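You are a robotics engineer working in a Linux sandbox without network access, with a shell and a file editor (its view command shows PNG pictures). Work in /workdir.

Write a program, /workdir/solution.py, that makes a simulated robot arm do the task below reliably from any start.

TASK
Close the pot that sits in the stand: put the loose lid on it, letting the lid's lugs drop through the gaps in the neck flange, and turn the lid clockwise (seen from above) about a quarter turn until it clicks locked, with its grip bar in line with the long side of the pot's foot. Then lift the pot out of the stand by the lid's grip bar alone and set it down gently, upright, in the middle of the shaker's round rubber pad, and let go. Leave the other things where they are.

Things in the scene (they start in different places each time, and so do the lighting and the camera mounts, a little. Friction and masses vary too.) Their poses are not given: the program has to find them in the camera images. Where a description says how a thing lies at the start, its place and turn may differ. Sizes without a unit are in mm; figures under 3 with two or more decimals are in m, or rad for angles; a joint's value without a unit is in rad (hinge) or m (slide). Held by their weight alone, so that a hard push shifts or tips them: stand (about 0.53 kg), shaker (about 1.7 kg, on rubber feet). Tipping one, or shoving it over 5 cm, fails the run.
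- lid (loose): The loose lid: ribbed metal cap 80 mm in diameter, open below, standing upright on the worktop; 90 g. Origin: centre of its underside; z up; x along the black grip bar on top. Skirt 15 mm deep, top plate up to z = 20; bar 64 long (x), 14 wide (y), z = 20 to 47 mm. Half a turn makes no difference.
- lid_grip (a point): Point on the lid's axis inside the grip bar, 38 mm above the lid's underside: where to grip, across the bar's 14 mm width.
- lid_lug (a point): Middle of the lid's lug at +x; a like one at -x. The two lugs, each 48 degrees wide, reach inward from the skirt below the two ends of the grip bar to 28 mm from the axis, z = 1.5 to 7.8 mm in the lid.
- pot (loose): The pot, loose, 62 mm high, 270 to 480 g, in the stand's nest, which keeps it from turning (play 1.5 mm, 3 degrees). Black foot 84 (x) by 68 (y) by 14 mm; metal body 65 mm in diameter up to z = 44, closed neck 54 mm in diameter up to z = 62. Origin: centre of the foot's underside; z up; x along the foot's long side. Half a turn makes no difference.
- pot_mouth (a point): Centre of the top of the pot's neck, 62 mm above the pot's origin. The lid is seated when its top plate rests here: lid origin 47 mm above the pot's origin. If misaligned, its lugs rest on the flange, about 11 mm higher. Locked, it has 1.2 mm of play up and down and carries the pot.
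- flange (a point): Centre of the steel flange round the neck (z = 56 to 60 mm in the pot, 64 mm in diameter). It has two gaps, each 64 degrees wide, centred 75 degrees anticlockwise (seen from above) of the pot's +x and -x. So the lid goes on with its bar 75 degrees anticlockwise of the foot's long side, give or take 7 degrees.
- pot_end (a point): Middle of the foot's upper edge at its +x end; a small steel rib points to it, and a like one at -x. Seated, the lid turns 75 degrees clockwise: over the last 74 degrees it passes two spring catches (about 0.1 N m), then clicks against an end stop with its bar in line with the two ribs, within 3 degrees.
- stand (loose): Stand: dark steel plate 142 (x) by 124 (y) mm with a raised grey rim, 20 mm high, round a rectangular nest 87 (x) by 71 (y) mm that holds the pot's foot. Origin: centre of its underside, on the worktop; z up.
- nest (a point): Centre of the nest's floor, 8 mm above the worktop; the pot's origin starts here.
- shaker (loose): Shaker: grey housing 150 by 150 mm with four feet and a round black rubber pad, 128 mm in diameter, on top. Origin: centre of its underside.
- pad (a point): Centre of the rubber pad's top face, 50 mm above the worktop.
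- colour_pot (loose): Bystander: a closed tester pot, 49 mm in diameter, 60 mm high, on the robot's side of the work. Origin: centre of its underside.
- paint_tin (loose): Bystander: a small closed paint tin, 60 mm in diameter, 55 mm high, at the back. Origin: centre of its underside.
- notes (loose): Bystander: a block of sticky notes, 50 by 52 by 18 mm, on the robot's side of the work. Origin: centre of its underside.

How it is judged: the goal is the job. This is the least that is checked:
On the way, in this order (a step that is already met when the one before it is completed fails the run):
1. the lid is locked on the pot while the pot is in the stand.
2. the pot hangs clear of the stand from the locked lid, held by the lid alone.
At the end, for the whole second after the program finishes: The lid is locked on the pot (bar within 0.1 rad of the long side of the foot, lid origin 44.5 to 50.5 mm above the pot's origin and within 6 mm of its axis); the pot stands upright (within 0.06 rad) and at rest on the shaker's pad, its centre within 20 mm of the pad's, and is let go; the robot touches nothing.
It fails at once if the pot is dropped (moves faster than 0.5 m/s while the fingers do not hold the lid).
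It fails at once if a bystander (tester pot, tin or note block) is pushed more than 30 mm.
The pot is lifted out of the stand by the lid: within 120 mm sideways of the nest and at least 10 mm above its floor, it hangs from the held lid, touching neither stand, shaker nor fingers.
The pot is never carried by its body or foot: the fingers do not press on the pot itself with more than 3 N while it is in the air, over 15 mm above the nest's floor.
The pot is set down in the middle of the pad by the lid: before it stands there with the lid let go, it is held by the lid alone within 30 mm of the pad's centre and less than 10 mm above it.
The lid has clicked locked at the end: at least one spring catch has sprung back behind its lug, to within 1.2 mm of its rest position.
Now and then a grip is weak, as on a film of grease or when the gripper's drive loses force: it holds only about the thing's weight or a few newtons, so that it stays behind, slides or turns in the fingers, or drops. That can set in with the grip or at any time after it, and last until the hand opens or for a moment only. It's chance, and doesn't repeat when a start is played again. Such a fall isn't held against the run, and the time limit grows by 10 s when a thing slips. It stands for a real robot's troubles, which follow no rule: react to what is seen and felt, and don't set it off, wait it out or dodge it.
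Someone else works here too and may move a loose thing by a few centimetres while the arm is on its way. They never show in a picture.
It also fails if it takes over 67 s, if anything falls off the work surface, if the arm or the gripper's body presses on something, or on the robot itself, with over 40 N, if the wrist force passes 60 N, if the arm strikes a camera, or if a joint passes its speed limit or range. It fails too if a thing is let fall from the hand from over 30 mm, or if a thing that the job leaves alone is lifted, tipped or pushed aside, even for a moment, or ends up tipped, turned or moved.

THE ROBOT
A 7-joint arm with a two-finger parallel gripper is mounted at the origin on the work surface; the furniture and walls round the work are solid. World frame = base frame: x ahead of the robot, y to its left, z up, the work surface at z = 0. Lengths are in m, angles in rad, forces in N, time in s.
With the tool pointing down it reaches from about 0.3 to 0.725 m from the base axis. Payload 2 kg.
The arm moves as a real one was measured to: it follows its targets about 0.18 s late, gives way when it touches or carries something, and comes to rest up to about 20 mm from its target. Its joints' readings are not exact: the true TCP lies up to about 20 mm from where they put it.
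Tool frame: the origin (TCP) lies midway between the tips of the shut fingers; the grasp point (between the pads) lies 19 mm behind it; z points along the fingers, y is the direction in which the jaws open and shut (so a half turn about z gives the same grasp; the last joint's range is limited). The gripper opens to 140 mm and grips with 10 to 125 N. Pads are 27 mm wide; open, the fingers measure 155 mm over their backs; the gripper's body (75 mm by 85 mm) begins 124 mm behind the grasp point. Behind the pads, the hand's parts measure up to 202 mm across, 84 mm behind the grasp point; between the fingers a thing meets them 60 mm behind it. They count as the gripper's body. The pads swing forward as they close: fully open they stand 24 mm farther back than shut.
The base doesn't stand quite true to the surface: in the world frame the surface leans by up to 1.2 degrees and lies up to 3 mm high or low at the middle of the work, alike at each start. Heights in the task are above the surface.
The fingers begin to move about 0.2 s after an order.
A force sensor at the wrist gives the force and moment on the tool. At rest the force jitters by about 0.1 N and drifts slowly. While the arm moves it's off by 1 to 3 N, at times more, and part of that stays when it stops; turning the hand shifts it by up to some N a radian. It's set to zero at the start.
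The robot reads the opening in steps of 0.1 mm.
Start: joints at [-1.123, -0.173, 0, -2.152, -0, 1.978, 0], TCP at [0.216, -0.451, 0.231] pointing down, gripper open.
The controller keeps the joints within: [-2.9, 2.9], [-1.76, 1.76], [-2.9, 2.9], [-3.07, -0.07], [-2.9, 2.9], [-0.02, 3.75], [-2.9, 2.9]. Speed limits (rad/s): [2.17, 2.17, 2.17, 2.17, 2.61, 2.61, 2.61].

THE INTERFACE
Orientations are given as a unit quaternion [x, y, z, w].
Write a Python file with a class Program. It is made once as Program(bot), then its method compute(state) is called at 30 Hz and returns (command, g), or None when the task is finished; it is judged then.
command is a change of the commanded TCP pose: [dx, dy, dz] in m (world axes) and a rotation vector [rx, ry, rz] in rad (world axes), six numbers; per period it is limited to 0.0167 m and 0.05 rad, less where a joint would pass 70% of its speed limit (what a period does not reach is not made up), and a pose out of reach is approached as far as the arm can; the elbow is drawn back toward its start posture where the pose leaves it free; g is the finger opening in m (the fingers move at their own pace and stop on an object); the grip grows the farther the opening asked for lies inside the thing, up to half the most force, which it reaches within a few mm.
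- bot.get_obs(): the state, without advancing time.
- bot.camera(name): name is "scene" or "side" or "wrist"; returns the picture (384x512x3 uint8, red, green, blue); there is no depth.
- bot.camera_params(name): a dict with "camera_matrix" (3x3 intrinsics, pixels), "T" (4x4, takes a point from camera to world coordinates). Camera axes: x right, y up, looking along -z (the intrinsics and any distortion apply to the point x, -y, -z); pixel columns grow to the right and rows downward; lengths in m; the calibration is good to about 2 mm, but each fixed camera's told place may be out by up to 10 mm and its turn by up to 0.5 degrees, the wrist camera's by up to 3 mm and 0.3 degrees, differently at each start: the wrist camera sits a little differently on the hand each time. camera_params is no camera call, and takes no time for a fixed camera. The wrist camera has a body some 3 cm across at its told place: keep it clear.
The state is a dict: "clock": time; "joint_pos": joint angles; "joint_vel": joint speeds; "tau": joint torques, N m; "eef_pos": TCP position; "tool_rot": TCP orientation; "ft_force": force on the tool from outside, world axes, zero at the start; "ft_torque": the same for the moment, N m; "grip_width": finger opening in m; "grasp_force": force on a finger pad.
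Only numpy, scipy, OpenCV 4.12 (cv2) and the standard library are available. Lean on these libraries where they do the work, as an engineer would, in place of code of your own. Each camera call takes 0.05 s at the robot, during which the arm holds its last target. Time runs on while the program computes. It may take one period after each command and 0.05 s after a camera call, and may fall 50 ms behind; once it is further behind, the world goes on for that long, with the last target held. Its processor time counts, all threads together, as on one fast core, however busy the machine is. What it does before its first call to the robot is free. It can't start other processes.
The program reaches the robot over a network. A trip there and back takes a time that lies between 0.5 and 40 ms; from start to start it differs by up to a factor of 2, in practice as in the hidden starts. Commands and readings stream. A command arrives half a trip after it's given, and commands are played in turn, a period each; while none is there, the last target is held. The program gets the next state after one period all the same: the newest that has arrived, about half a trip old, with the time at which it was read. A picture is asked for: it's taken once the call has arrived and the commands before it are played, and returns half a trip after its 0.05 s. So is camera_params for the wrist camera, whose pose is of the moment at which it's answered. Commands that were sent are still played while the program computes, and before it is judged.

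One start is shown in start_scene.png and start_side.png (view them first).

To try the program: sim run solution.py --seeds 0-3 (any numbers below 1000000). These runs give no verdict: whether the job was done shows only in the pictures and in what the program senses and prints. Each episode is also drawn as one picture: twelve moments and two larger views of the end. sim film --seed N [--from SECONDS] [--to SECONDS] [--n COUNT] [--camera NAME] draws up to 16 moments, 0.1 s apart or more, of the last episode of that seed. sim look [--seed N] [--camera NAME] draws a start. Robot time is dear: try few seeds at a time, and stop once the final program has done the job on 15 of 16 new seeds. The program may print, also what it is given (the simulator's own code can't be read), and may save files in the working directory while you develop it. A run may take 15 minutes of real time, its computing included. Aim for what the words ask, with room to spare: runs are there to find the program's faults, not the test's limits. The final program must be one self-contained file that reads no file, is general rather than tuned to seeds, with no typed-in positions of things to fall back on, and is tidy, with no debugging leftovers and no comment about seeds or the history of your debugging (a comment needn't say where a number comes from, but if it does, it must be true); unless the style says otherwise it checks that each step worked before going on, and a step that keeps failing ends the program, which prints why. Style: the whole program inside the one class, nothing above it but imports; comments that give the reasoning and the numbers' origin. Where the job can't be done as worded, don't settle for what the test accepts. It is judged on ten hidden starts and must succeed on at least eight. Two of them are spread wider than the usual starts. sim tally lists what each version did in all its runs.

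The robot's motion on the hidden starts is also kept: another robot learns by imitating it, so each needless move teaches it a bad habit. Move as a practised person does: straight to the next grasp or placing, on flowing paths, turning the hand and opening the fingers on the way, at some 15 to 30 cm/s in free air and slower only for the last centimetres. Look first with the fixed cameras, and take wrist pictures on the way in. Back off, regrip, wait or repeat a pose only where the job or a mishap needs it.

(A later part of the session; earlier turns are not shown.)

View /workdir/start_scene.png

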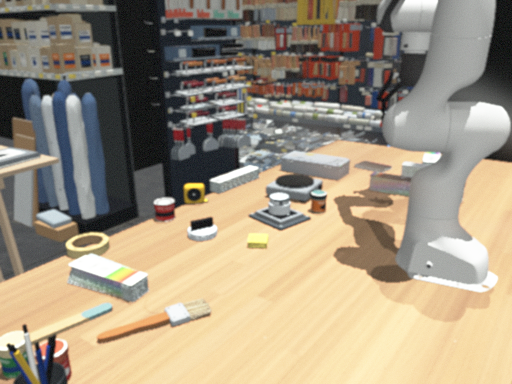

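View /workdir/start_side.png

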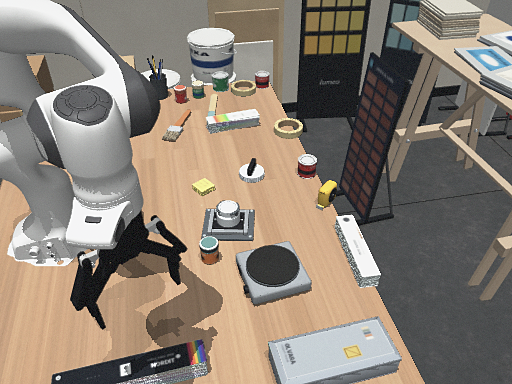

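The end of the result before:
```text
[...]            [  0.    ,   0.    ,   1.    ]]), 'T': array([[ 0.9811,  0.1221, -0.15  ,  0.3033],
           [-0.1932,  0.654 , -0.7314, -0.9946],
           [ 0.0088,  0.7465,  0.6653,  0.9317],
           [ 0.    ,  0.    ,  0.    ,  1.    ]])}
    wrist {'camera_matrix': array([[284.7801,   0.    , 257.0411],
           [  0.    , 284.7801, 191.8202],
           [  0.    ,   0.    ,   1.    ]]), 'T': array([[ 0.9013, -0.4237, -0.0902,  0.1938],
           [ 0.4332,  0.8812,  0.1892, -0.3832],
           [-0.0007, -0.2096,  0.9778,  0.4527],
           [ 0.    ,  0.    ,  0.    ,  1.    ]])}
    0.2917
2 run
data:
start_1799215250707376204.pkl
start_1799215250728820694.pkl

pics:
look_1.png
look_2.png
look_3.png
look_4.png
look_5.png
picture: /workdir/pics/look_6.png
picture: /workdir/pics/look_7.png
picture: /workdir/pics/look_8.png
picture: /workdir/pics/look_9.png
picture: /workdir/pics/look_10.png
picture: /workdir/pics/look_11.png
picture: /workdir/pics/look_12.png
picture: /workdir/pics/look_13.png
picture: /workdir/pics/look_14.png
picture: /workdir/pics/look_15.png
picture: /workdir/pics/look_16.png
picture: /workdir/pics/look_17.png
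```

```bash
cd /workdir; python3 -c "
import cv2,numpy as np
I=[cv2.resize(cv2.imread(f'pics/look_{i}.png')[100:340,130:400],None,fx=1.7,fy=1.7,interpolation=cv2.INTER_CUBIC) for i in range(6,18)]
cv2.imwrite('m.png',np.vstack([np.hstack(I[k:k+4]) for k in (0,4,8)]))
"
```

View /workdir/m.png

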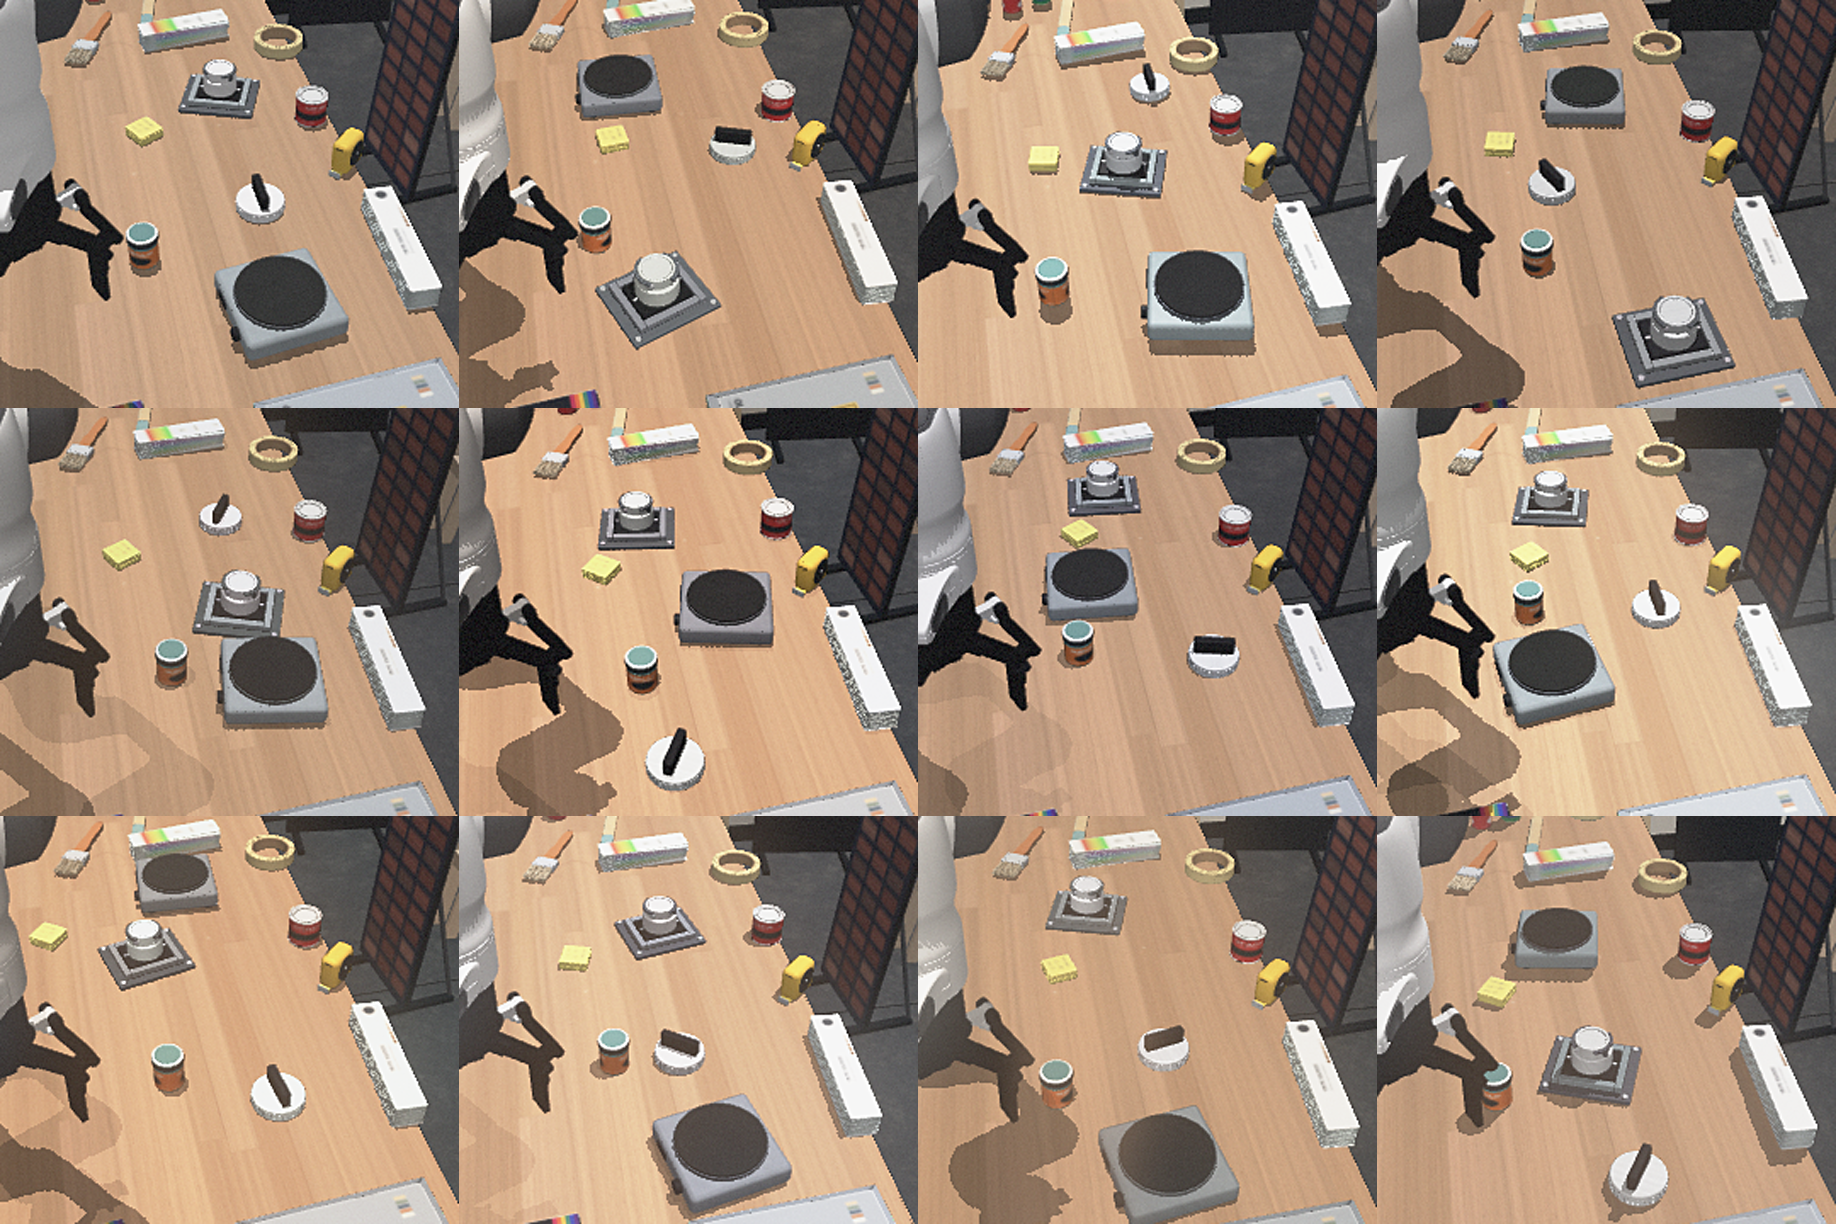

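```bash
cd /workdir; cat > explore.py <<'E'
import numpy as np, pickle, os, time
from scipy.spatial.transform import Rotation as R
class Program:
    def __init__(s,bot):
        s.bot=bot; s.g=s.run(); s.log=[]; s.pics=[]; s.w=0.05
    def compute(s,st):
        s.st=st
        c=next(s.g,None)
        if c is None:
            pickle.dump((s.log,s.pics),open('data/explore.pkl','wb')); return None
        s.log.append((st,s.p.copy(),s.yaw))
        return c,s.w
    def pic(s):
        t0=s.st['clock']; im=s.bot.camera('wrist'); o1=s.bot.get_obs(); P=s.bot.camera_params('wrist'); o2=s.bot.get_obs()
        s.pics.append((im,P,s.st,o1,o2))
    def go(s,p,yaw,T,pics=()):
        p0=s.p.copy(); y0=s.yaw; n=int(T*30)
        for i in range(1,n+1):
            u=i/n; u=u**3*(10-15*u+6*u*u)
            q=p0+(np.array(p)-p0)*u; y=y0+(yaw-y0)*u
            c=np.r_[q-s.p,0,0,y-s.yaw]; s.p=q; s.yaw=y
            if i in pics: s.pic()
            yield c
    def hold(s,T=1.0):
        for i in range(int(T*30)): yield np.zeros(6)
        s.pic()
    def run(s):
        P=s.bot.camera_params('side');K=P['camera_matrix'];T=P['T']
        def bp(u,v,z):
            d=T[:3,:3]@(np.linalg.solve(K,[u,v,1])*[1,-1,-1]); return T[:3,3]+d*(z-T[2,3])/d[2]
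        lid=bp(283,217.6,.02);pot=bp(258.8,140,.07);pad=bp(294.7,270,.05);print(lid,pot,pad)
        s.p=s.st['eef_pos'].copy(); M=R.from_quat(s.st['tool_rot']).as_matrix(); s.yaw=np.arctan2(M[1,0],M[0,0])
        z=np.array([0,0,1.])
        s.pic()
        yield from s.go(lid+.13*z,-1.4,2.5,(25,40,55)); yield from s.hold()
        yield from s.go(lid+.055*z,-1.4,1); yield from s.hold()
        s.w=.014
        yield from s.go(lid+.13*z,-1.0,1)
        yield from s.go(pot+.1*z,1.2,3.8,(40,60,80)); yield from s.hold()
        yield from s.go(pot+.04*z,1.2,1); yield from s.hold()
        for d in ([.01,0,0],[-.01,0,0],[0,0,0],[0,.01,0],[0,-.01,0]):
            yield from s.go(pot+.04*z+d,1.2,1); yield from s.hold(.5)
        yield from s.go(pot+.04*z,-.1,2); yield from s.hold(.5)
        yield from s.go(pot+.1*z,-.1,1)
        yield from s.go(pad+.12*z,-.1,2.5,(38,50)); yield from s.hold()
E
sim run explore.py --seeds 0; cat > an.py <<'E'
import pickle,numpy as np,cv2
from scipy.spatial.transform import Rotation as R
np.set_printoptions(precision=1,suppress=True,linewidth=200)
log,pics=pickle.load(open('data/explore.pkl','rb'))
for st,p,y in log[::8]:
    M=R.from_quat(st['tool_rot']); D=R.from_euler('z',y)*R.from_euler('x',np.pi)
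    print('%.2f'%st['clock'],p*1e3,(st['eef_pos']-p)*1e3,np.degrees((M*D.inv()).as_rotvec()),st['ft_force'],st['ft_torque']*100,'%.1f'%(st['grip_width']*1e3))
for im,P,a,b,c in pics:
    H=np.eye(4);H[:3,:3]=R.from_quat(c['tool_rot']).as_matrix();H[:3,3]=c['eef_pos']
    print(a['clock'],b['clock'],c['clock'],(np.linalg.inv(H)@P['T'])[:3,3]*1e3)
I=[p[0][...,::-1] for p in pics]
I+=[I[0]*0]*(-len(I)%4)
cv2.imwrite('m.png',np.vstack([np.hstack(I[k:k+4]) for k in range(0,len(I),4)]))
E
python3 an.py; python3 -c "import matplotlib"
```

View /workdir/m.png

```text
seed 0: ran (31.74 s)
  peaks (forces smoothed over 0.04 s; joint_speed as a share of its limit): {'wrist_N': 3.82, 'joint_speed': 0.46}
  printed:
    [ 0.55853108 -0.06454917  0.02      ] [0.56044085 0.25642183 0.07      ] [ 0.52993538 -0.28054826  0.05      ]
seed 0 drawn, picture: /workdir/pics/film_3_0.png
1 run
0.00 [ 216.4 -450.5  228.7] [-0. -0.  0.] [0.2 0.1 0. ] [0. 0. 0.] [-0.1 -0.1 -0.2] 139.9
0.38 [ 221.3 -445.   227.6] [-4.9 -5.5  1.1] [0.2 0.1 0.2] [-0. -0.  0.] [-2.3 -0.2  0.6] 135.9
0.64 [ 243.9 -419.4  222.4] [-25.5 -29.1   5.4] [0.3 0.2 1.5] [-0.9  0.   0.3] [-7.5  7.9  0.9] 69.7
0.91 [ 288.2 -369.5  212.2] [-46.4 -55.7   7.2] [1.1 0.9 2.8] [-1.  -1.3 -0.9] [-11.8   6.1   0.3] 50.0
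1.31 [ 349.3 -300.5  198.1] [-56.6 -67.8  11.6] [1.2 1.1 3.7] [-3.2 -0.9 -0.2] [-20.4  16.1   0.3] 50.0
1.71 [ 417.2 -223.9  182.5] [-31.8 -37.7   8.2] [0.5 1.1 2.8] [ 2.9  2.6 -0.8] [ 27.2 -34.9  -1.9] 50.0
1.98 [ 479.8 -153.3  168.1] [-65.3 -68.3  16.6] [-0.2  1.   3.7] [-1.3 -2.6  0.7] [-19.9   6.5   0.3] 50.0
2.38 [ 526.6 -100.5  157.3] [-34.2 -18.2   6. ] [-0.   0.5  2.1] [ 0.6  2.3 -0.2] [ 35.4 -26.    0. ] 50.0
2.64 [552.  -72.  151.5] [-37.5 -27.9   5.8] [0.2 0.7 1.8] [-0.2 -1.  -0.2] [-9.2 -5.1 -0.4] 50.0
2.91 [558.5 -64.6 150. ] [-18.6  -4.7   1.5] [0.3 0.7 1.2] [ 1.   0.5 -0.4] [ 13.5 -15.6   0.3] 50.0
3.17 [558.5 -64.5 150. ] [-9.4  3.  -1.9] [0.6 0.7 0.9] [ 0.2  0.  -0.6] [  3.4 -11.8   0.4] 50.0
3.44 [558.5 -64.5 150. ] [-8.5  0.  -1.9] [0.5 0.7 0.7] [-0.2  0.   0.1] [ 1.2 -8.2  0.5] 50.0
3.71 [558.5 -64.5 150. ] [-8.3 -0.  -2. ] [0.3 0.7 0.7] [-0.3  0.1 -0.2] [ 3.7 -8.2  0.2] 50.0
3.98 [558.5 -64.5 150. ] [-8.2 -0.6 -2.2] [0.2 0.7 0.7] [-0.3  0.1 -0.1] [ 3.7 -8.3  0.4] 50.0
4.38 [558.5 -64.5 140.9] [-8.1 -1.   6.8] [0.1 0.8 0.7] [-0.2  0.4 -0.2] [ 4.8 -7.8  0.3] 50.0
4.64 [558.5 -64.5 107.8] [-6.7 -1.1 34.9] [0.1 0.8 0.7] [0.3 0.1 0.7] [ 3.5 -7.1  0.6] 50.0
4.91 [558.5 -64.5  79.3] [-3.3  0.5 31.9] [0.6 0.7 0.7] [ 0.7 -0.2  0.2] [ 2.6 -8.8  0.3] 50.0
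5.17 [558.5 -64.5  75. ] [-4.1  1.1  3.5] [0.9 1.  0.8] [-0.5 -1.1 -1.2] [ 0.4 -9.1  0.3] 50.0
5.44 [558.5 -64.5  75. ] [-3.8  1.  -2. ] [0.8 1.2 0.8] [-0.1  0.1  0.1] [  1.1 -10.   -0. ] 50.0
5.71 [558.5 -64.5  75. ] [-3.7  0.5 -2.2] [0.7 1.2 0.8] [ 0.1 -0.1 -0.1] [  0.9 -11.3   0.1] 50.0
5.97 [558.5 -64.5  75. ] [-3.8 -0.3 -2.5] [0.5 1.2 0.8] [0.2 0.  0. ] [  2.6 -10.9  -0. ] 50.0
6.38 [558.5 -64.5  76.4] [-3.8 -1.1 -4.2] [0.3 1.2 0.4] [ 0.3  0.3 -0.3] [  3.9 -11.7   0.1] 50.0
6.64 [558.5 -64.5  98.8] [ -3.8  -0.8 -26.5] [ 0.2  1.2 -6.4] [ 0.1  0.  -0.4] [ 2.8 -9.4 -1. ] 21.4
6.91 [558.5 -64.5 134.3] [  3.1  -1.1 -46.7] [ -0.1   0.  -11. ] [-0.8  0.6 -0.1] [ 5.2 -8.7 -0.2] 13.9
7.17 [558.5 -64.5 149.8] [  5.   -4.2 -24.3] [-0.6 -0.4 -5.8] [-0.5  0.7  0.9] [ 5.4 -4.1  0.9] 13.9
7.44 [558.5 -64.1 150. ] [ 4.8 -5.5 -5.2] [-0.9 -0.8 -1.4] [-0.5  0.3  0.1] [5.  0.4 0.6] 13.9
7.71 [558.6 -59.6 150.3] [ 4.4 -9.3 -5.5] [-1.  -0.7 -2.4] [ 0.1  0.4 -0.3] [ 5.2 -3.   0. ] 13.9
7.97 [558.6 -47.6 151.1] [  4.7 -16.8  -6.3] [-0.9 -0.7 -5.2] [-0.6 -0.3 -0.2] [ 2.5 -0.8 -0.4] 13.9
8.24 [558.8 -26.7 152.4] [  5.6 -25.5  -7.6] [-0.9 -0.7 -8.6] [-0.2 -0.2  0.3] [ 1.9  0.2 -0.7] 13.9
8.51 [558.9   2.8 154.2] [  6.6 -34.6  -9.6] [ -0.8  -0.7 -12.1] [-0.6  1.1 -0.2] [ 1.1 -1.2 -0.8] 13.9
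8.91 [559.1  39.3 156.5] [  6.7 -33.1 -10. ] [ -0.6  -0.8 -13. ] [-0.5 -0.9  0.1] [-3.5  0.7 -1.5] 13.9
9.18 [559.4  80.1 159. ] [  5.7 -45.7 -11.2] [ -0.5  -0.8 -16.6] [-0.5 -0.8 -0.3] [-6.1 -0.2 -0.6] 13.9
9.57 [559.6 122.2 161.6] [  2.1 -23.8  -6.1] [ -0.2  -1.  -10.5] [-0.3  0.8  0.3] [13.   2.8  4.4] 13.9
9.83 [559.9 162.2 164.1] [  0.4 -42.1  -5.1] [  0.   -1.1 -16. ] [-0.5 -0.7  0.1] [-18.6  -1.2  -0.5] 13.9
10.10 [560.1 197.2 166.3] [ -1.4 -34.9  -4.3] [  0.4  -1.  -14.8] [ 0.2 -0.1 -0. ] [-6.2 -1.8  1. ] 13.9
10.50 [560.3 224.7 168. ] [ -2.3 -18.7  -4.4] [  0.9  -0.6 -10.2] [-0.6 -0.9  0.4] [-16.2  -4.9  -0.5] 13.9
10.77 [560.4 243.3 169.2] [ -1.9 -18.5  -4. ] [ 1.  -0.6 -8.6] [-1.5 -1.2  0.4] [-13.6  -7.1   1.3] 13.9
11.03 [560.4 253.2 169.8] [-2.8 -7.  -3.6] [ 1.  -0.5 -5.3] [-0.4 -0.9  0.2] [-10.8  -6.8   1.7] 13.9
11.30 [560.4 256.3 170. ] [-2.8  0.9 -3.5] [ 1.1 -0.4 -2.5] [-1.2 -0.8  0.1] [-11.5  -7.5   1.3] 13.9
11.57 [560.4 256.4 170. ] [-1.8  2.8 -3.5] [ 0.9 -0.5 -1.2] [-0.7 -0.4 -0.2] [-12.8  -8.9   0.9] 13.9
11.83 [560.4 256.4 170. ] [-0.9  1.8 -3.6] [ 0.7 -0.6 -1. ] [-0.6 -0.7 -0.2] [-13.6  -9.1   0.8] 13.9
12.10 [560.4 256.4 170. ] [-0.4  0.9 -3.7] [ 0.5 -0.7 -1. ] [-0.5 -0.7 -0.4] [-13.3  -8.8   0.2] 13.9
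12.37 [560.4 256.4 170. ] [ 0.1  0.2 -3.9] [ 0.3 -0.8 -0.9] [-0.6 -0.3 -0.1] [-11.1  -8.2   0.6] 13.9
12.77 [560.4 256.4 166.5] [ 0.6 -0.6 -0.5] [ 0.1 -0.8 -0.8] [-0.5 -0.4 -0.1] [-9.7 -8.1  0.5] 13.9
13.03 [560.4 256.4 143.7] [ 0.3 -1.4 20.2] [-0.  -0.7 -0.8] [-0.4 -0.8  0.7] [-10.6  -9.1   0.7] 13.9
13.30 [560.4 256.4 117.3] [-2.8 -2.7 28.6] [-0.6  0.5 -0.8] [ 0.1 -0.8 -0. ] [-10.1 -11.    1.5] 13.9
13.57 [560.4 256.4 110. ] [-2.6 -2.1  7. ] [-0.6  0.9 -0.8] [-0.9 -0.3 -0.9] [ -9.2 -14.7   1.1] 13.9
13.83 [560.4 256.4 110. ] [-2.6 -2.5 -1.9] [-0.7  1.  -0.8] [-0.7 -0.7  0.2] [ -8.7 -15.3   1. ] 13.9
14.10 [560.4 256.4 110. ] [-2.1 -2.7 -2. ] [-0.8  0.9 -0.7] [-0.8 -0.3  0.2] [ -7.3 -14.    1.1] 13.9
14.37 [560.4 256.4 110. ] [-1.9 -3.2 -2.1] [-0.9  0.9 -0.7] [-0.8 -0.4  0. ] [ -6.8 -13.5   0.7] 13.9
14.77 [560.5 256.4 110. ] [-1.8 -3.4 -2.2] [-1.   0.8 -0.7] [-0.6 -0.5  0. ] [ -7.  -13.5   1.3] 13.9
15.03 [562.5 256.4 110. ] [-3.9 -3.4 -2.2] [-1.   0.8 -0.7] [-0.7 -0.6  0. ] [ -6.8 -14.1   1.2] 13.9
15.30 [567.3 256.4 110. ] [-8.1 -4.2 -2.2] [-1.   0.8 -0.7] [-0.8 -0.7 -0. ] [ -7.7 -14.    0.7] 13.9
15.57 [570.2 256.4 110. ] [-9.8 -6.  -2.2] [-1.   0.8 -0.7] [-0.6 -0.9 -0.2] [ -7.3 -13.1   0.7] 13.9
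15.83 [570.4 256.4 110. ] [-8.2 -6.6 -1.1] [-0.9  0.6 -0.7] [-0.5 -0.4 -0.1] [ -7.8 -13.5   0.7] 13.9
16.10 [570.4 256.4 110. ] [-7.9 -6.3 -1.2] [-0.9  0.6 -0.7] [-0.5 -0.3 -0.1] [ -6.  -12.7   0.9] 13.9
16.50 [569.7 256.4 110. ] [-7.2 -6.3 -1.2] [-0.9  0.6 -0.7] [-0.7 -0.3 -0.2] [ -6.2 -13.2   0.4] 13.9
16.77 [562.9 256.4 110. ] [-0.5 -6.  -1.2] [-0.9  0.6 -0.7] [-0.8 -0.5 -0.2] [ -7.3 -13.1   0.7] 13.9
17.03 [553.7 256.4 110. ] [ 7.4 -3.3 -1.3] [-0.9  0.7 -0.5] [-0.6 -0.8  0.6] [ -6.6 -14.6   0.4] 13.9
17.30 [550.4 256.4 110. ] [ 5.9 -0.9 -4.6] [-1.   1.  -0.2] [-0.9 -0.5 -0.3] [ -6.7 -15.    0.9] 13.9
17.57 [550.4 256.4 110. ] [ 2.8 -1.  -5.6] [-1.   1.1 -0.1] [-0.9 -0.6 -0.8] [ -8.4 -14.7   2. ] 13.9
17.83 [550.4 256.4 110. ] [ 2.6 -1.5 -4.8] [-1.   1.  -0.2] [-0.9 -0.6 -0.4] [ -7.4 -14.4   1.5] 13.9
18.23 [551.7 256.4 110. ] [ 1.3 -1.5 -4.9] [-1.   1.  -0.2] [-0.8 -0.8 -0.3] [ -7.  -14.7   1.1] 13.9
18.49 [556.1 256.4 110. ] [-2.8 -1.9 -4.9] [-1.   1.  -0.2] [-0.6 -0.7 -0.1] [ -7.2 -14.6   1.2] 13.9
18.76 [559.9 256.4 110. ] [-5.5 -3.5 -4.9] [-1.   0.9 -0.4] [-0.8 -0.5  0. ] [ -6.7 -14.    1. ] 13.9
19.02 [560.4 256.4 110. ] [-5.2 -4.9 -4.8] [-1.   0.9 -0.6] [-0.5 -0.9 -0.3] [ -6.7 -15.2   1.4] 13.9
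19.29 [560.4 256.4 110. ] [-5.  -5.  -4.8] [-1.   0.9 -0.6] [-0.5 -0.7 -0.2] [ -6.8 -14.9   0.8] 13.9
19.69 [560.4 256.5 110. ] [-5.1 -5.1 -4.8] [-1.   0.9 -0.6] [-0.4 -0.6 -0.1] [ -6.5 -14.9   1.1] 13.9
19.96 [560.4 259.  110. ] [-5.1 -7.5 -4.8] [-1.   0.9 -0.6] [-0.4 -0.7  0. ] [ -7.6 -15.4   0.7] 13.9
20.23 [560.4 263.8 110. ] [ -5.7 -10.2  -4.5] [-1.   0.8 -0.4] [-0.9 -0.6 -0.3] [ -7.8 -14.7   0.6] 13.9
20.49 [560.4 266.3 110. ] [-6.2 -8.2 -3.3] [-0.9  0.7 -0.1] [-0.7 -0.7 -0.2] [ -7.8 -15.    0.4] 13.9
20.76 [560.4 266.4 110. ] [-6.4 -5.9 -2.6] [-0.8  0.6  0.1] [-0.4 -0.5 -0.2] [ -6.4 -13.6   0.7] 13.9
21.02 [560.4 266.4 110. ] [-6.4 -5.9 -2.6] [-0.8  0.6  0.1] [-0.5 -0.4 -0. ] [ -7.7 -14.1   0.5] 13.9
21.43 [560.4 265.3 110. ] [-6.4 -4.8 -2.6] [-0.8  0.6  0.1] [-0.4 -0.4 -0. ] [ -7.1 -13.1   0.9] 13.9
21.69 [560.4 257.7 110. ] [-5.9  1.8 -2.6] [-0.8  0.6 -0. ] [-0.8 -0.2 -0. ] [ -5.2 -12.9   0.3] 13.9
21.96 [560.4 248.9 110. ] [-3.4  5.1 -2.6] [-1.   0.6 -0.5] [-0.5  0.1 -0. ] [ -6.1 -13.2   1. ] 13.9
22.23 [560.4 246.4 110. ] [-0.4  1.  -2.6] [-1.1  0.5 -0.6] [-0.5 -0.6 -0.1] [ -7.8 -14.    0.9] 13.9
22.49 [560.4 246.4 110. ] [ 0.3 -0.7 -2.6] [-1.1  0.5 -0.6] [-0.6 -0.2 -0.2] [ -4.6 -13.3   1.1] 13.9
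22.76 [560.4 246.4 110. ] [ 0.3 -0.7 -2.6] [-1.1  0.5 -0.6] [-0.8 -0.2 -0. ] [ -5.5 -12.1   0.6] 13.9
23.16 [560.4 246.7 110. ] [ 0.3 -0.9 -2.6] [-1.1  0.5  1.4] [-0.7 -0.3 -0. ] [ -5.8 -13.4   0.8] 13.9
23.43 [560.4 247.8 110. ] [ 0.2 -1.9 -2.6] [-0.8  0.7  9. ] [-0.6 -0.2  0.2] [ -5.8 -12.4   2.1] 13.9
23.69 [560.4 249.9 110. ] [ 0.6 -4.9 -2.6] [-0.6  0.8 15.8] [-2.3 -0.8  0.3] [ -8.7 -10.8   2.5] 13.9
23.96 [560.4 252.4 110. ] [ 0.  -6.  -2.5] [-0.6  0.8 19.2] [ 0.3 -0.6 -0.3] [ -6.3 -10.3   1.7] 13.9
24.23 [560.4 254.6 110. ] [-1.  -5.8 -2.4] [-0.7  0.8 17.7] [ 0.2 -0.6  0.3] [-4.1 -8.8  0.6] 13.9
24.49 [560.4 256.  110. ] [-1.6 -5.6 -2.1] [-0.8  0.7 12. ] [-1.1 -0.5 -0.2] [-1.3 -5.  -0. ] 13.9
24.76 [560.4 256.4 110. ] [-1.9 -5.1 -2. ] [-0.8  0.6  5.1] [-1.2 -0.1 -0.5] [-0.9 -4.5 -0.1] 13.9
25.02 [560.4 256.4 110. ] [-1.9 -5.1 -2. ] [-0.9  0.6  1.7] [-0.4 -0.2 -0.3] [-0.3 -5.8  0.1] 13.9
25.29 [560.4 256.4 110. ] [-2.  -5.1 -2. ] [-0.9  0.6  1.3] [-0.5 -0.1 -0.2] [ 0.3 -4.8  0.4] 13.9
25.69 [560.4 256.4 113.5] [-2.  -5.1 -5.5] [-0.9  0.6  1.2] [-0.5 -0.1 -0.1] [-0.2 -5.9  0.7] 13.9
25.96 [560.4 256.4 136.3] [ -1.4  -4.7 -27.7] [-0.8  0.5  1.1] [-0.6 -0.5 -0.2] [-2.6 -2.9 -0.1] 13.9
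26.23 [560.4 256.4 162.7] [  5.5  -0.2 -37.2] [-0.2 -0.5  1.1] [-1.  -0.2 -0.6] [-0.6 -2.8  0.8] 13.9
26.49 [560.4 256.4 170. ] [  5.9   1.2 -14.8] [ 0.1 -0.7  1.1] [-0.4  0.2  1.2] [-3.6 -0.5  0.2] 13.9
26.76 [560.1 250.9 170. ] [ 5.9  7.1 -5.7] [ 0.3 -0.8  1. ] [-0.6 -0.2 -0.8] [-4.3 -0.   0.5] 13.9
27.02 [558.3 219.5 170. ] [ 9.  34.  -5.8] [ 0.3 -0.7  0.6] [-0.6  0.2 -0.1] [3.1 2.2 0.7] 13.9
27.29 [554.6 154.1 170. ] [15.6 72.  -6.9] [ 0.1 -0.3 -0.6] [-0.2  1.4 -1.3] [11.1 -3.2 -0.7] 13.9
27.56 [549.3  60.7 170. ] [17.5 94.9 -5.6] [-0.2  0.5 -0.9] [-0.4  1.1 -0.6] [ 6.6 -5.6  0.8] 13.9
27.96 [543.3 -45.5 170. ] [ 8.9 50.8 -2.1] [ 0.   1.3 -1.2] [ 0.1 -3.8 -0.4] [-49.4  -6.7   0.8] 13.9
28.23 [ 537.6 -145.8  170. ] [ 7.7 98.9 -1.8] [ 0.2  1.3 -0.9] [-0.9  3.1 -0.1] [ 25.5 -11.2   0.7] 13.9
28.62 [ 533.2 -223.1  170. ] [-8.9 54.  -0.4] [ 0.1  0.8 -1.1] [-0.8 -0.1 -0.7] [-4.5  3.5 -0.3] 13.9
28.89 [ 530.7 -267.1  170. ] [-6.8 48.   0.8] [-0.3  0.3 -0.5] [-0.8 -0.3  0.3] [-5.1 -2.7 -0.2] 13.9
29.16 [ 530.  -280.2  170. ] [-7.7  9.8 -1.7] [-0.7 -0.  -0.8] [ 0.4 -1.6  0.4] [-16.6   2.7   0.1] 13.9
29.43 [ 529.9 -280.5  170. ] [-4.7 -3.2 -3.2] [-0.9 -0.1 -0.9] [-0.6 -0.3  0.1] [-7.6  1.4  0.4] 13.9
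29.69 [ 529.9 -280.5  170. ] [-1.8 -0.8 -3.2] [-0.7 -0.2 -0.6] [-0.5  0.1 -0.5] [-3.1  0.3  1. ] 13.9
29.96 [ 529.9 -280.5  170. ] [-1.3 -0.3 -3.4] [-0.5 -0.4 -0.6] [-0.5  0.3 -0.2] [-4.5  2.3 -0.3] 13.9
30.23 [ 529.9 -280.5  170. ] [-0.7  0.4 -3.6] [-0.3 -0.4 -0.6] [-0.5  0.2 -0.1] [-5.1  3.   0.5] 13.9
0.0 0.075 0.1083 [ -71.5   -8.8 -223.6]
0.9083 1.0083 1.0417 [ -71.5   -8.8 -223.6]
1.5417 1.6333 1.675 [ -69.5   -5.8 -224. ]
2.175 2.2667 2.3083 [ -69.9   -6.7 -224. ]
4.0083 4.1 4.1417 [ -71.5   -8.8 -223.6]
6.1417 6.2417 6.275 [ -71.5   -8.8 -223.6]
8.575 8.675 8.7083 [ -71.5   -8.8 -223.6]
9.375 9.4667 9.5 [ -71.5   -8.8 -223.6]
10.1667 10.2583 10.3 [ -72.1   -8.5 -223.6]
12.4667 12.5583 12.6 [ -71.5   -8.8 -223.6]
14.6 14.6917 14.7333 [ -71.5   -8.8 -223.6]
16.2333 16.3333 16.3667 [ -71.5   -8.8 -223.6]
17.8667 17.9583 17.9917 [ -71.5   -8.8 -223.6]
19.4917 19.5833 19.625 [ -71.5   -8.8 -223.6]
21.125 21.2167 21.2583 [ -71.5   -8.8 -223.6]
22.7583 22.85 22.8917 [ -71.5   -8.8 -223.6]
25.3917 25.4917 25.525 [ -71.5   -8.8 -223.6]
27.7583 27.8583 27.8917 [ -71.5   -8.8 -223.6]
28.2917 28.3833 28.425 [ -71.2  -12.1 -223.6]
30.2917 30.3833 30.425 [ -71.5   -8.8 -223.6]
Traceback (most recent call last):
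  File "<string>", line 1, in <module>
    import matplotlib
ModuleNotFoundError: No module named 'matplotlib'
```

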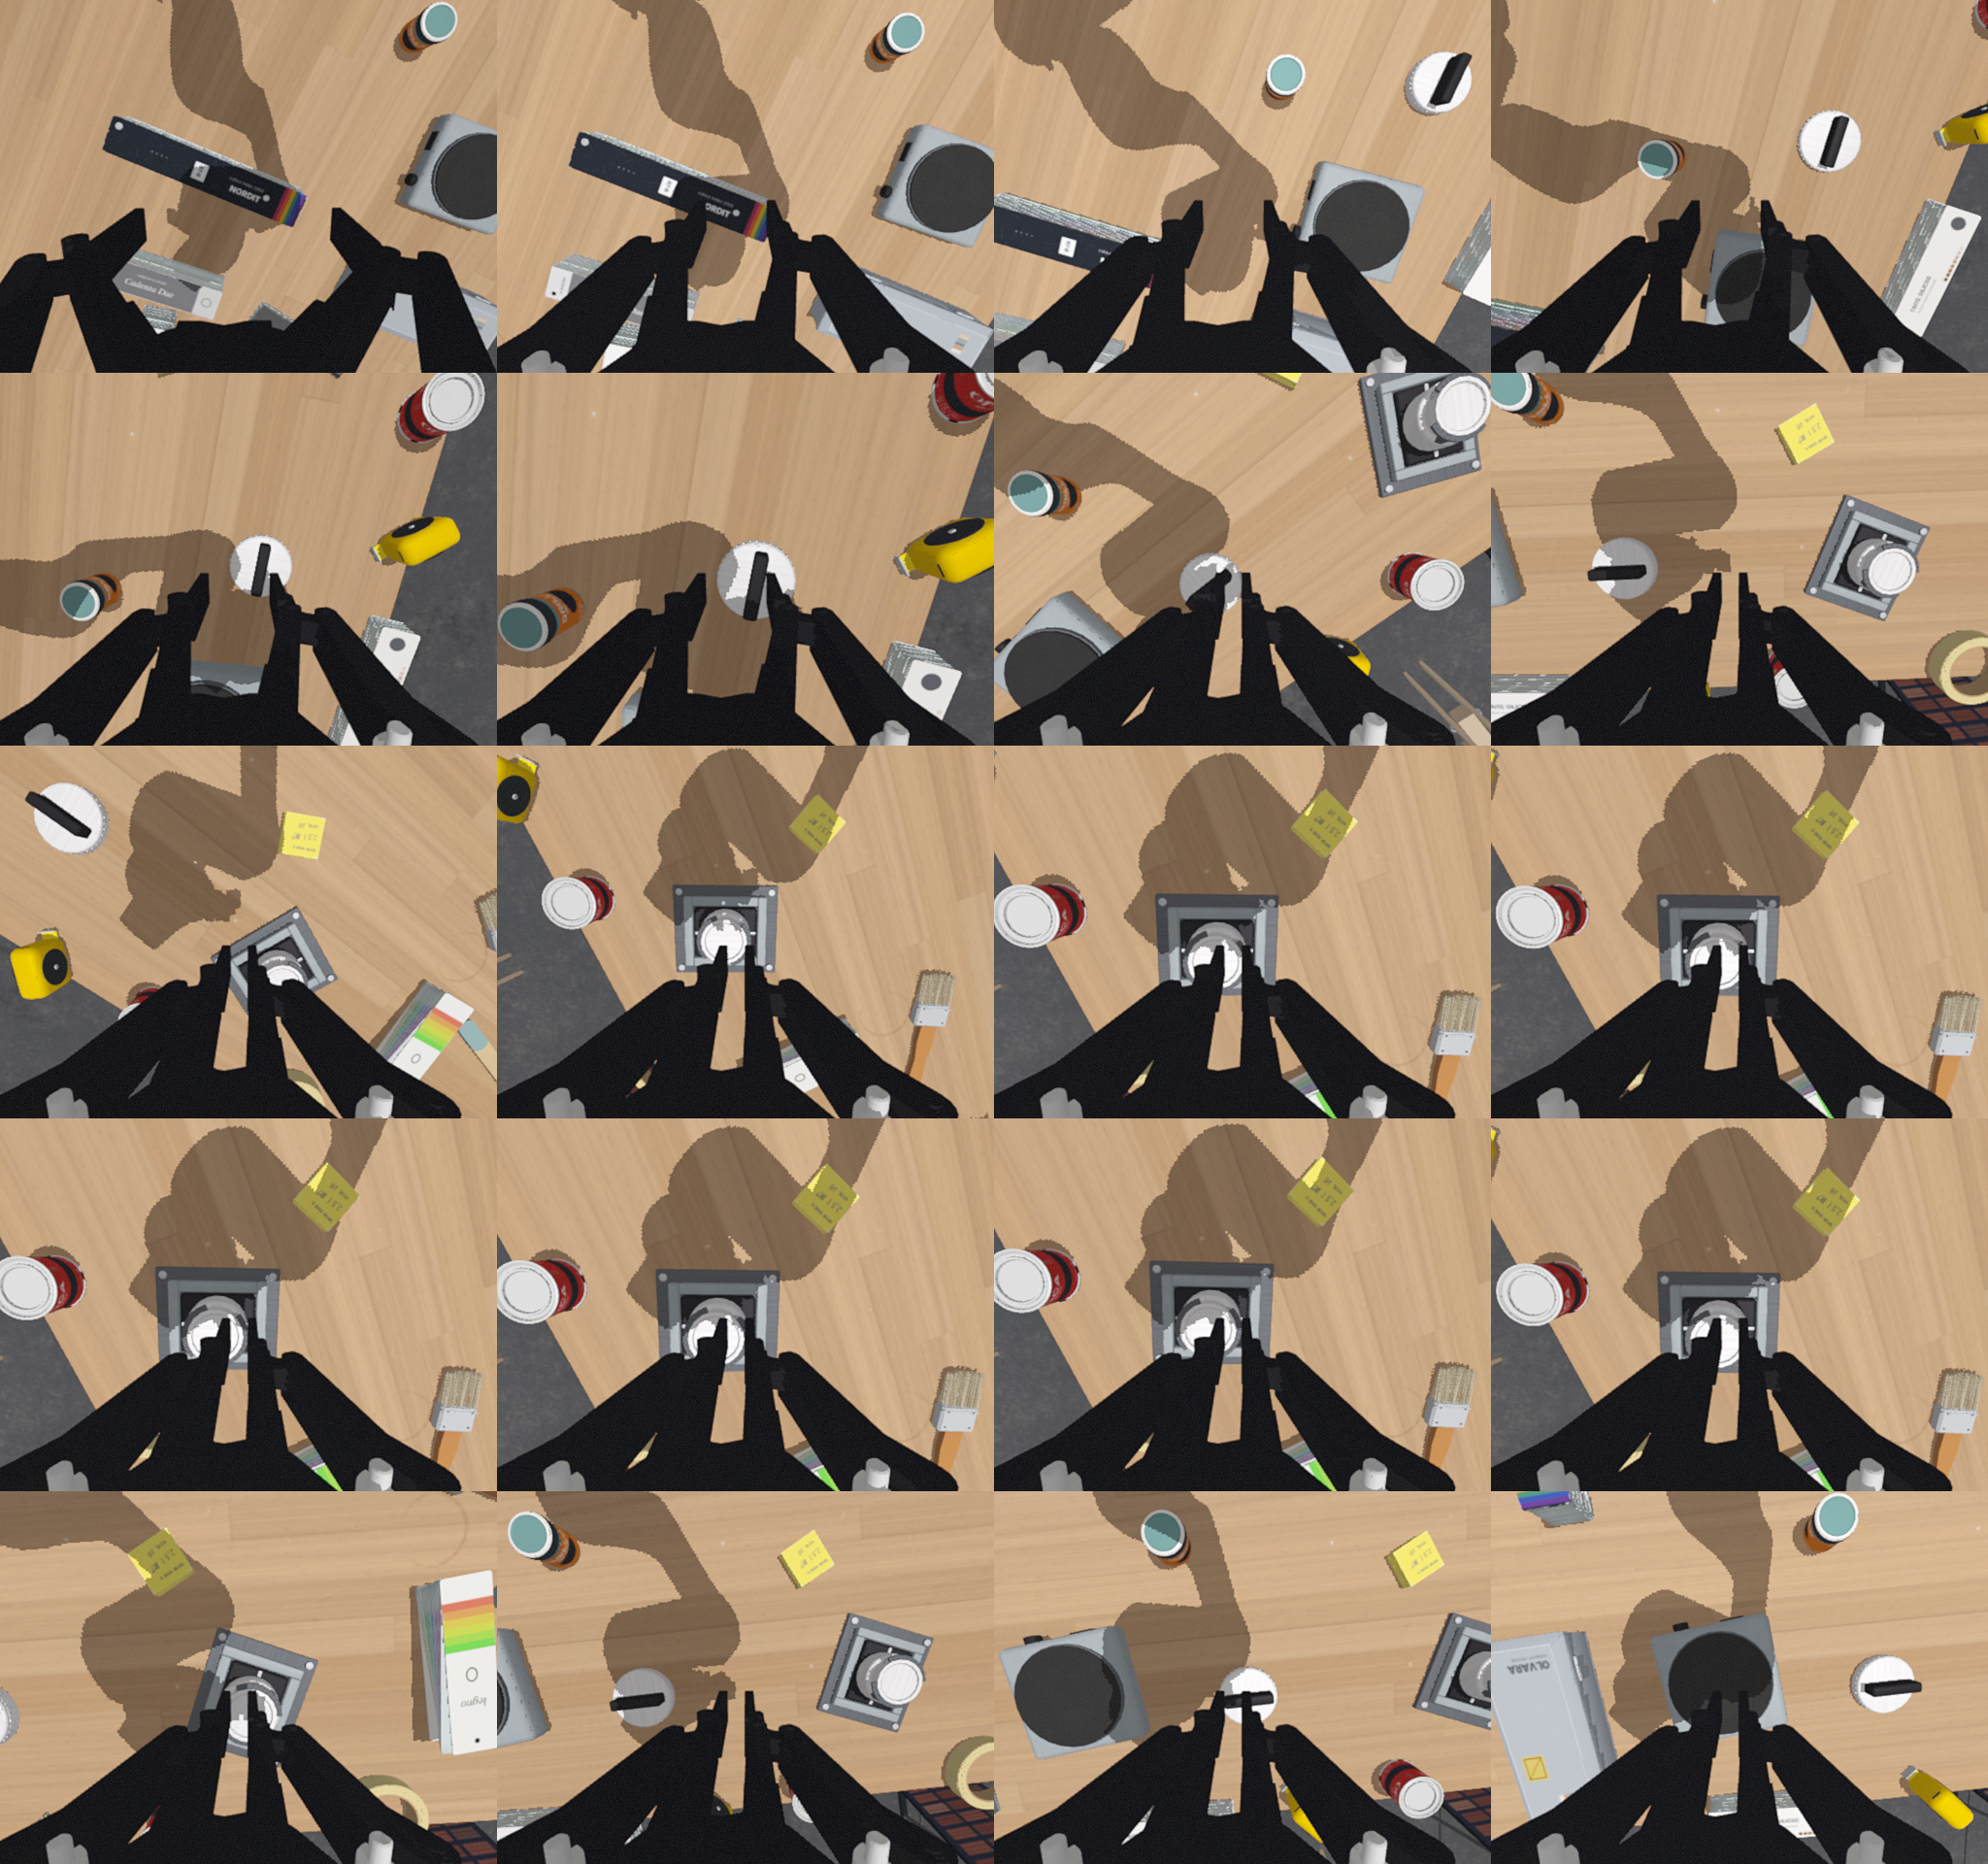

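```bash
cd /workdir; cat > an2.py <<'E'
import pickle,numpy as np,cv2
log,pics=pickle.load(open('data/explore.pkl','rb'))
def c(i,x,y,r=80): return cv2.resize(cv2.getRectSubPix(pics[i][0][...,::-1].copy(),(2*r,2*r),(x-.5,y-.5)),(640,640),interpolation=cv2.INTER_CUBIC)
I=[c(7,388,190),c(17,390,185),c(6,432,80),c(10,230,205),c(8,72,75,50),c(5,267,212,50),c(2,460,85,50),c(18,80,205,80),c(9,235,190,64)]
cv2.imwrite('m.png',np.vstack([np.hstack(I[k:k+3]) for k in range(0,len(I),3)]))
E
python3 an2.py
```

View /workdir/m.png

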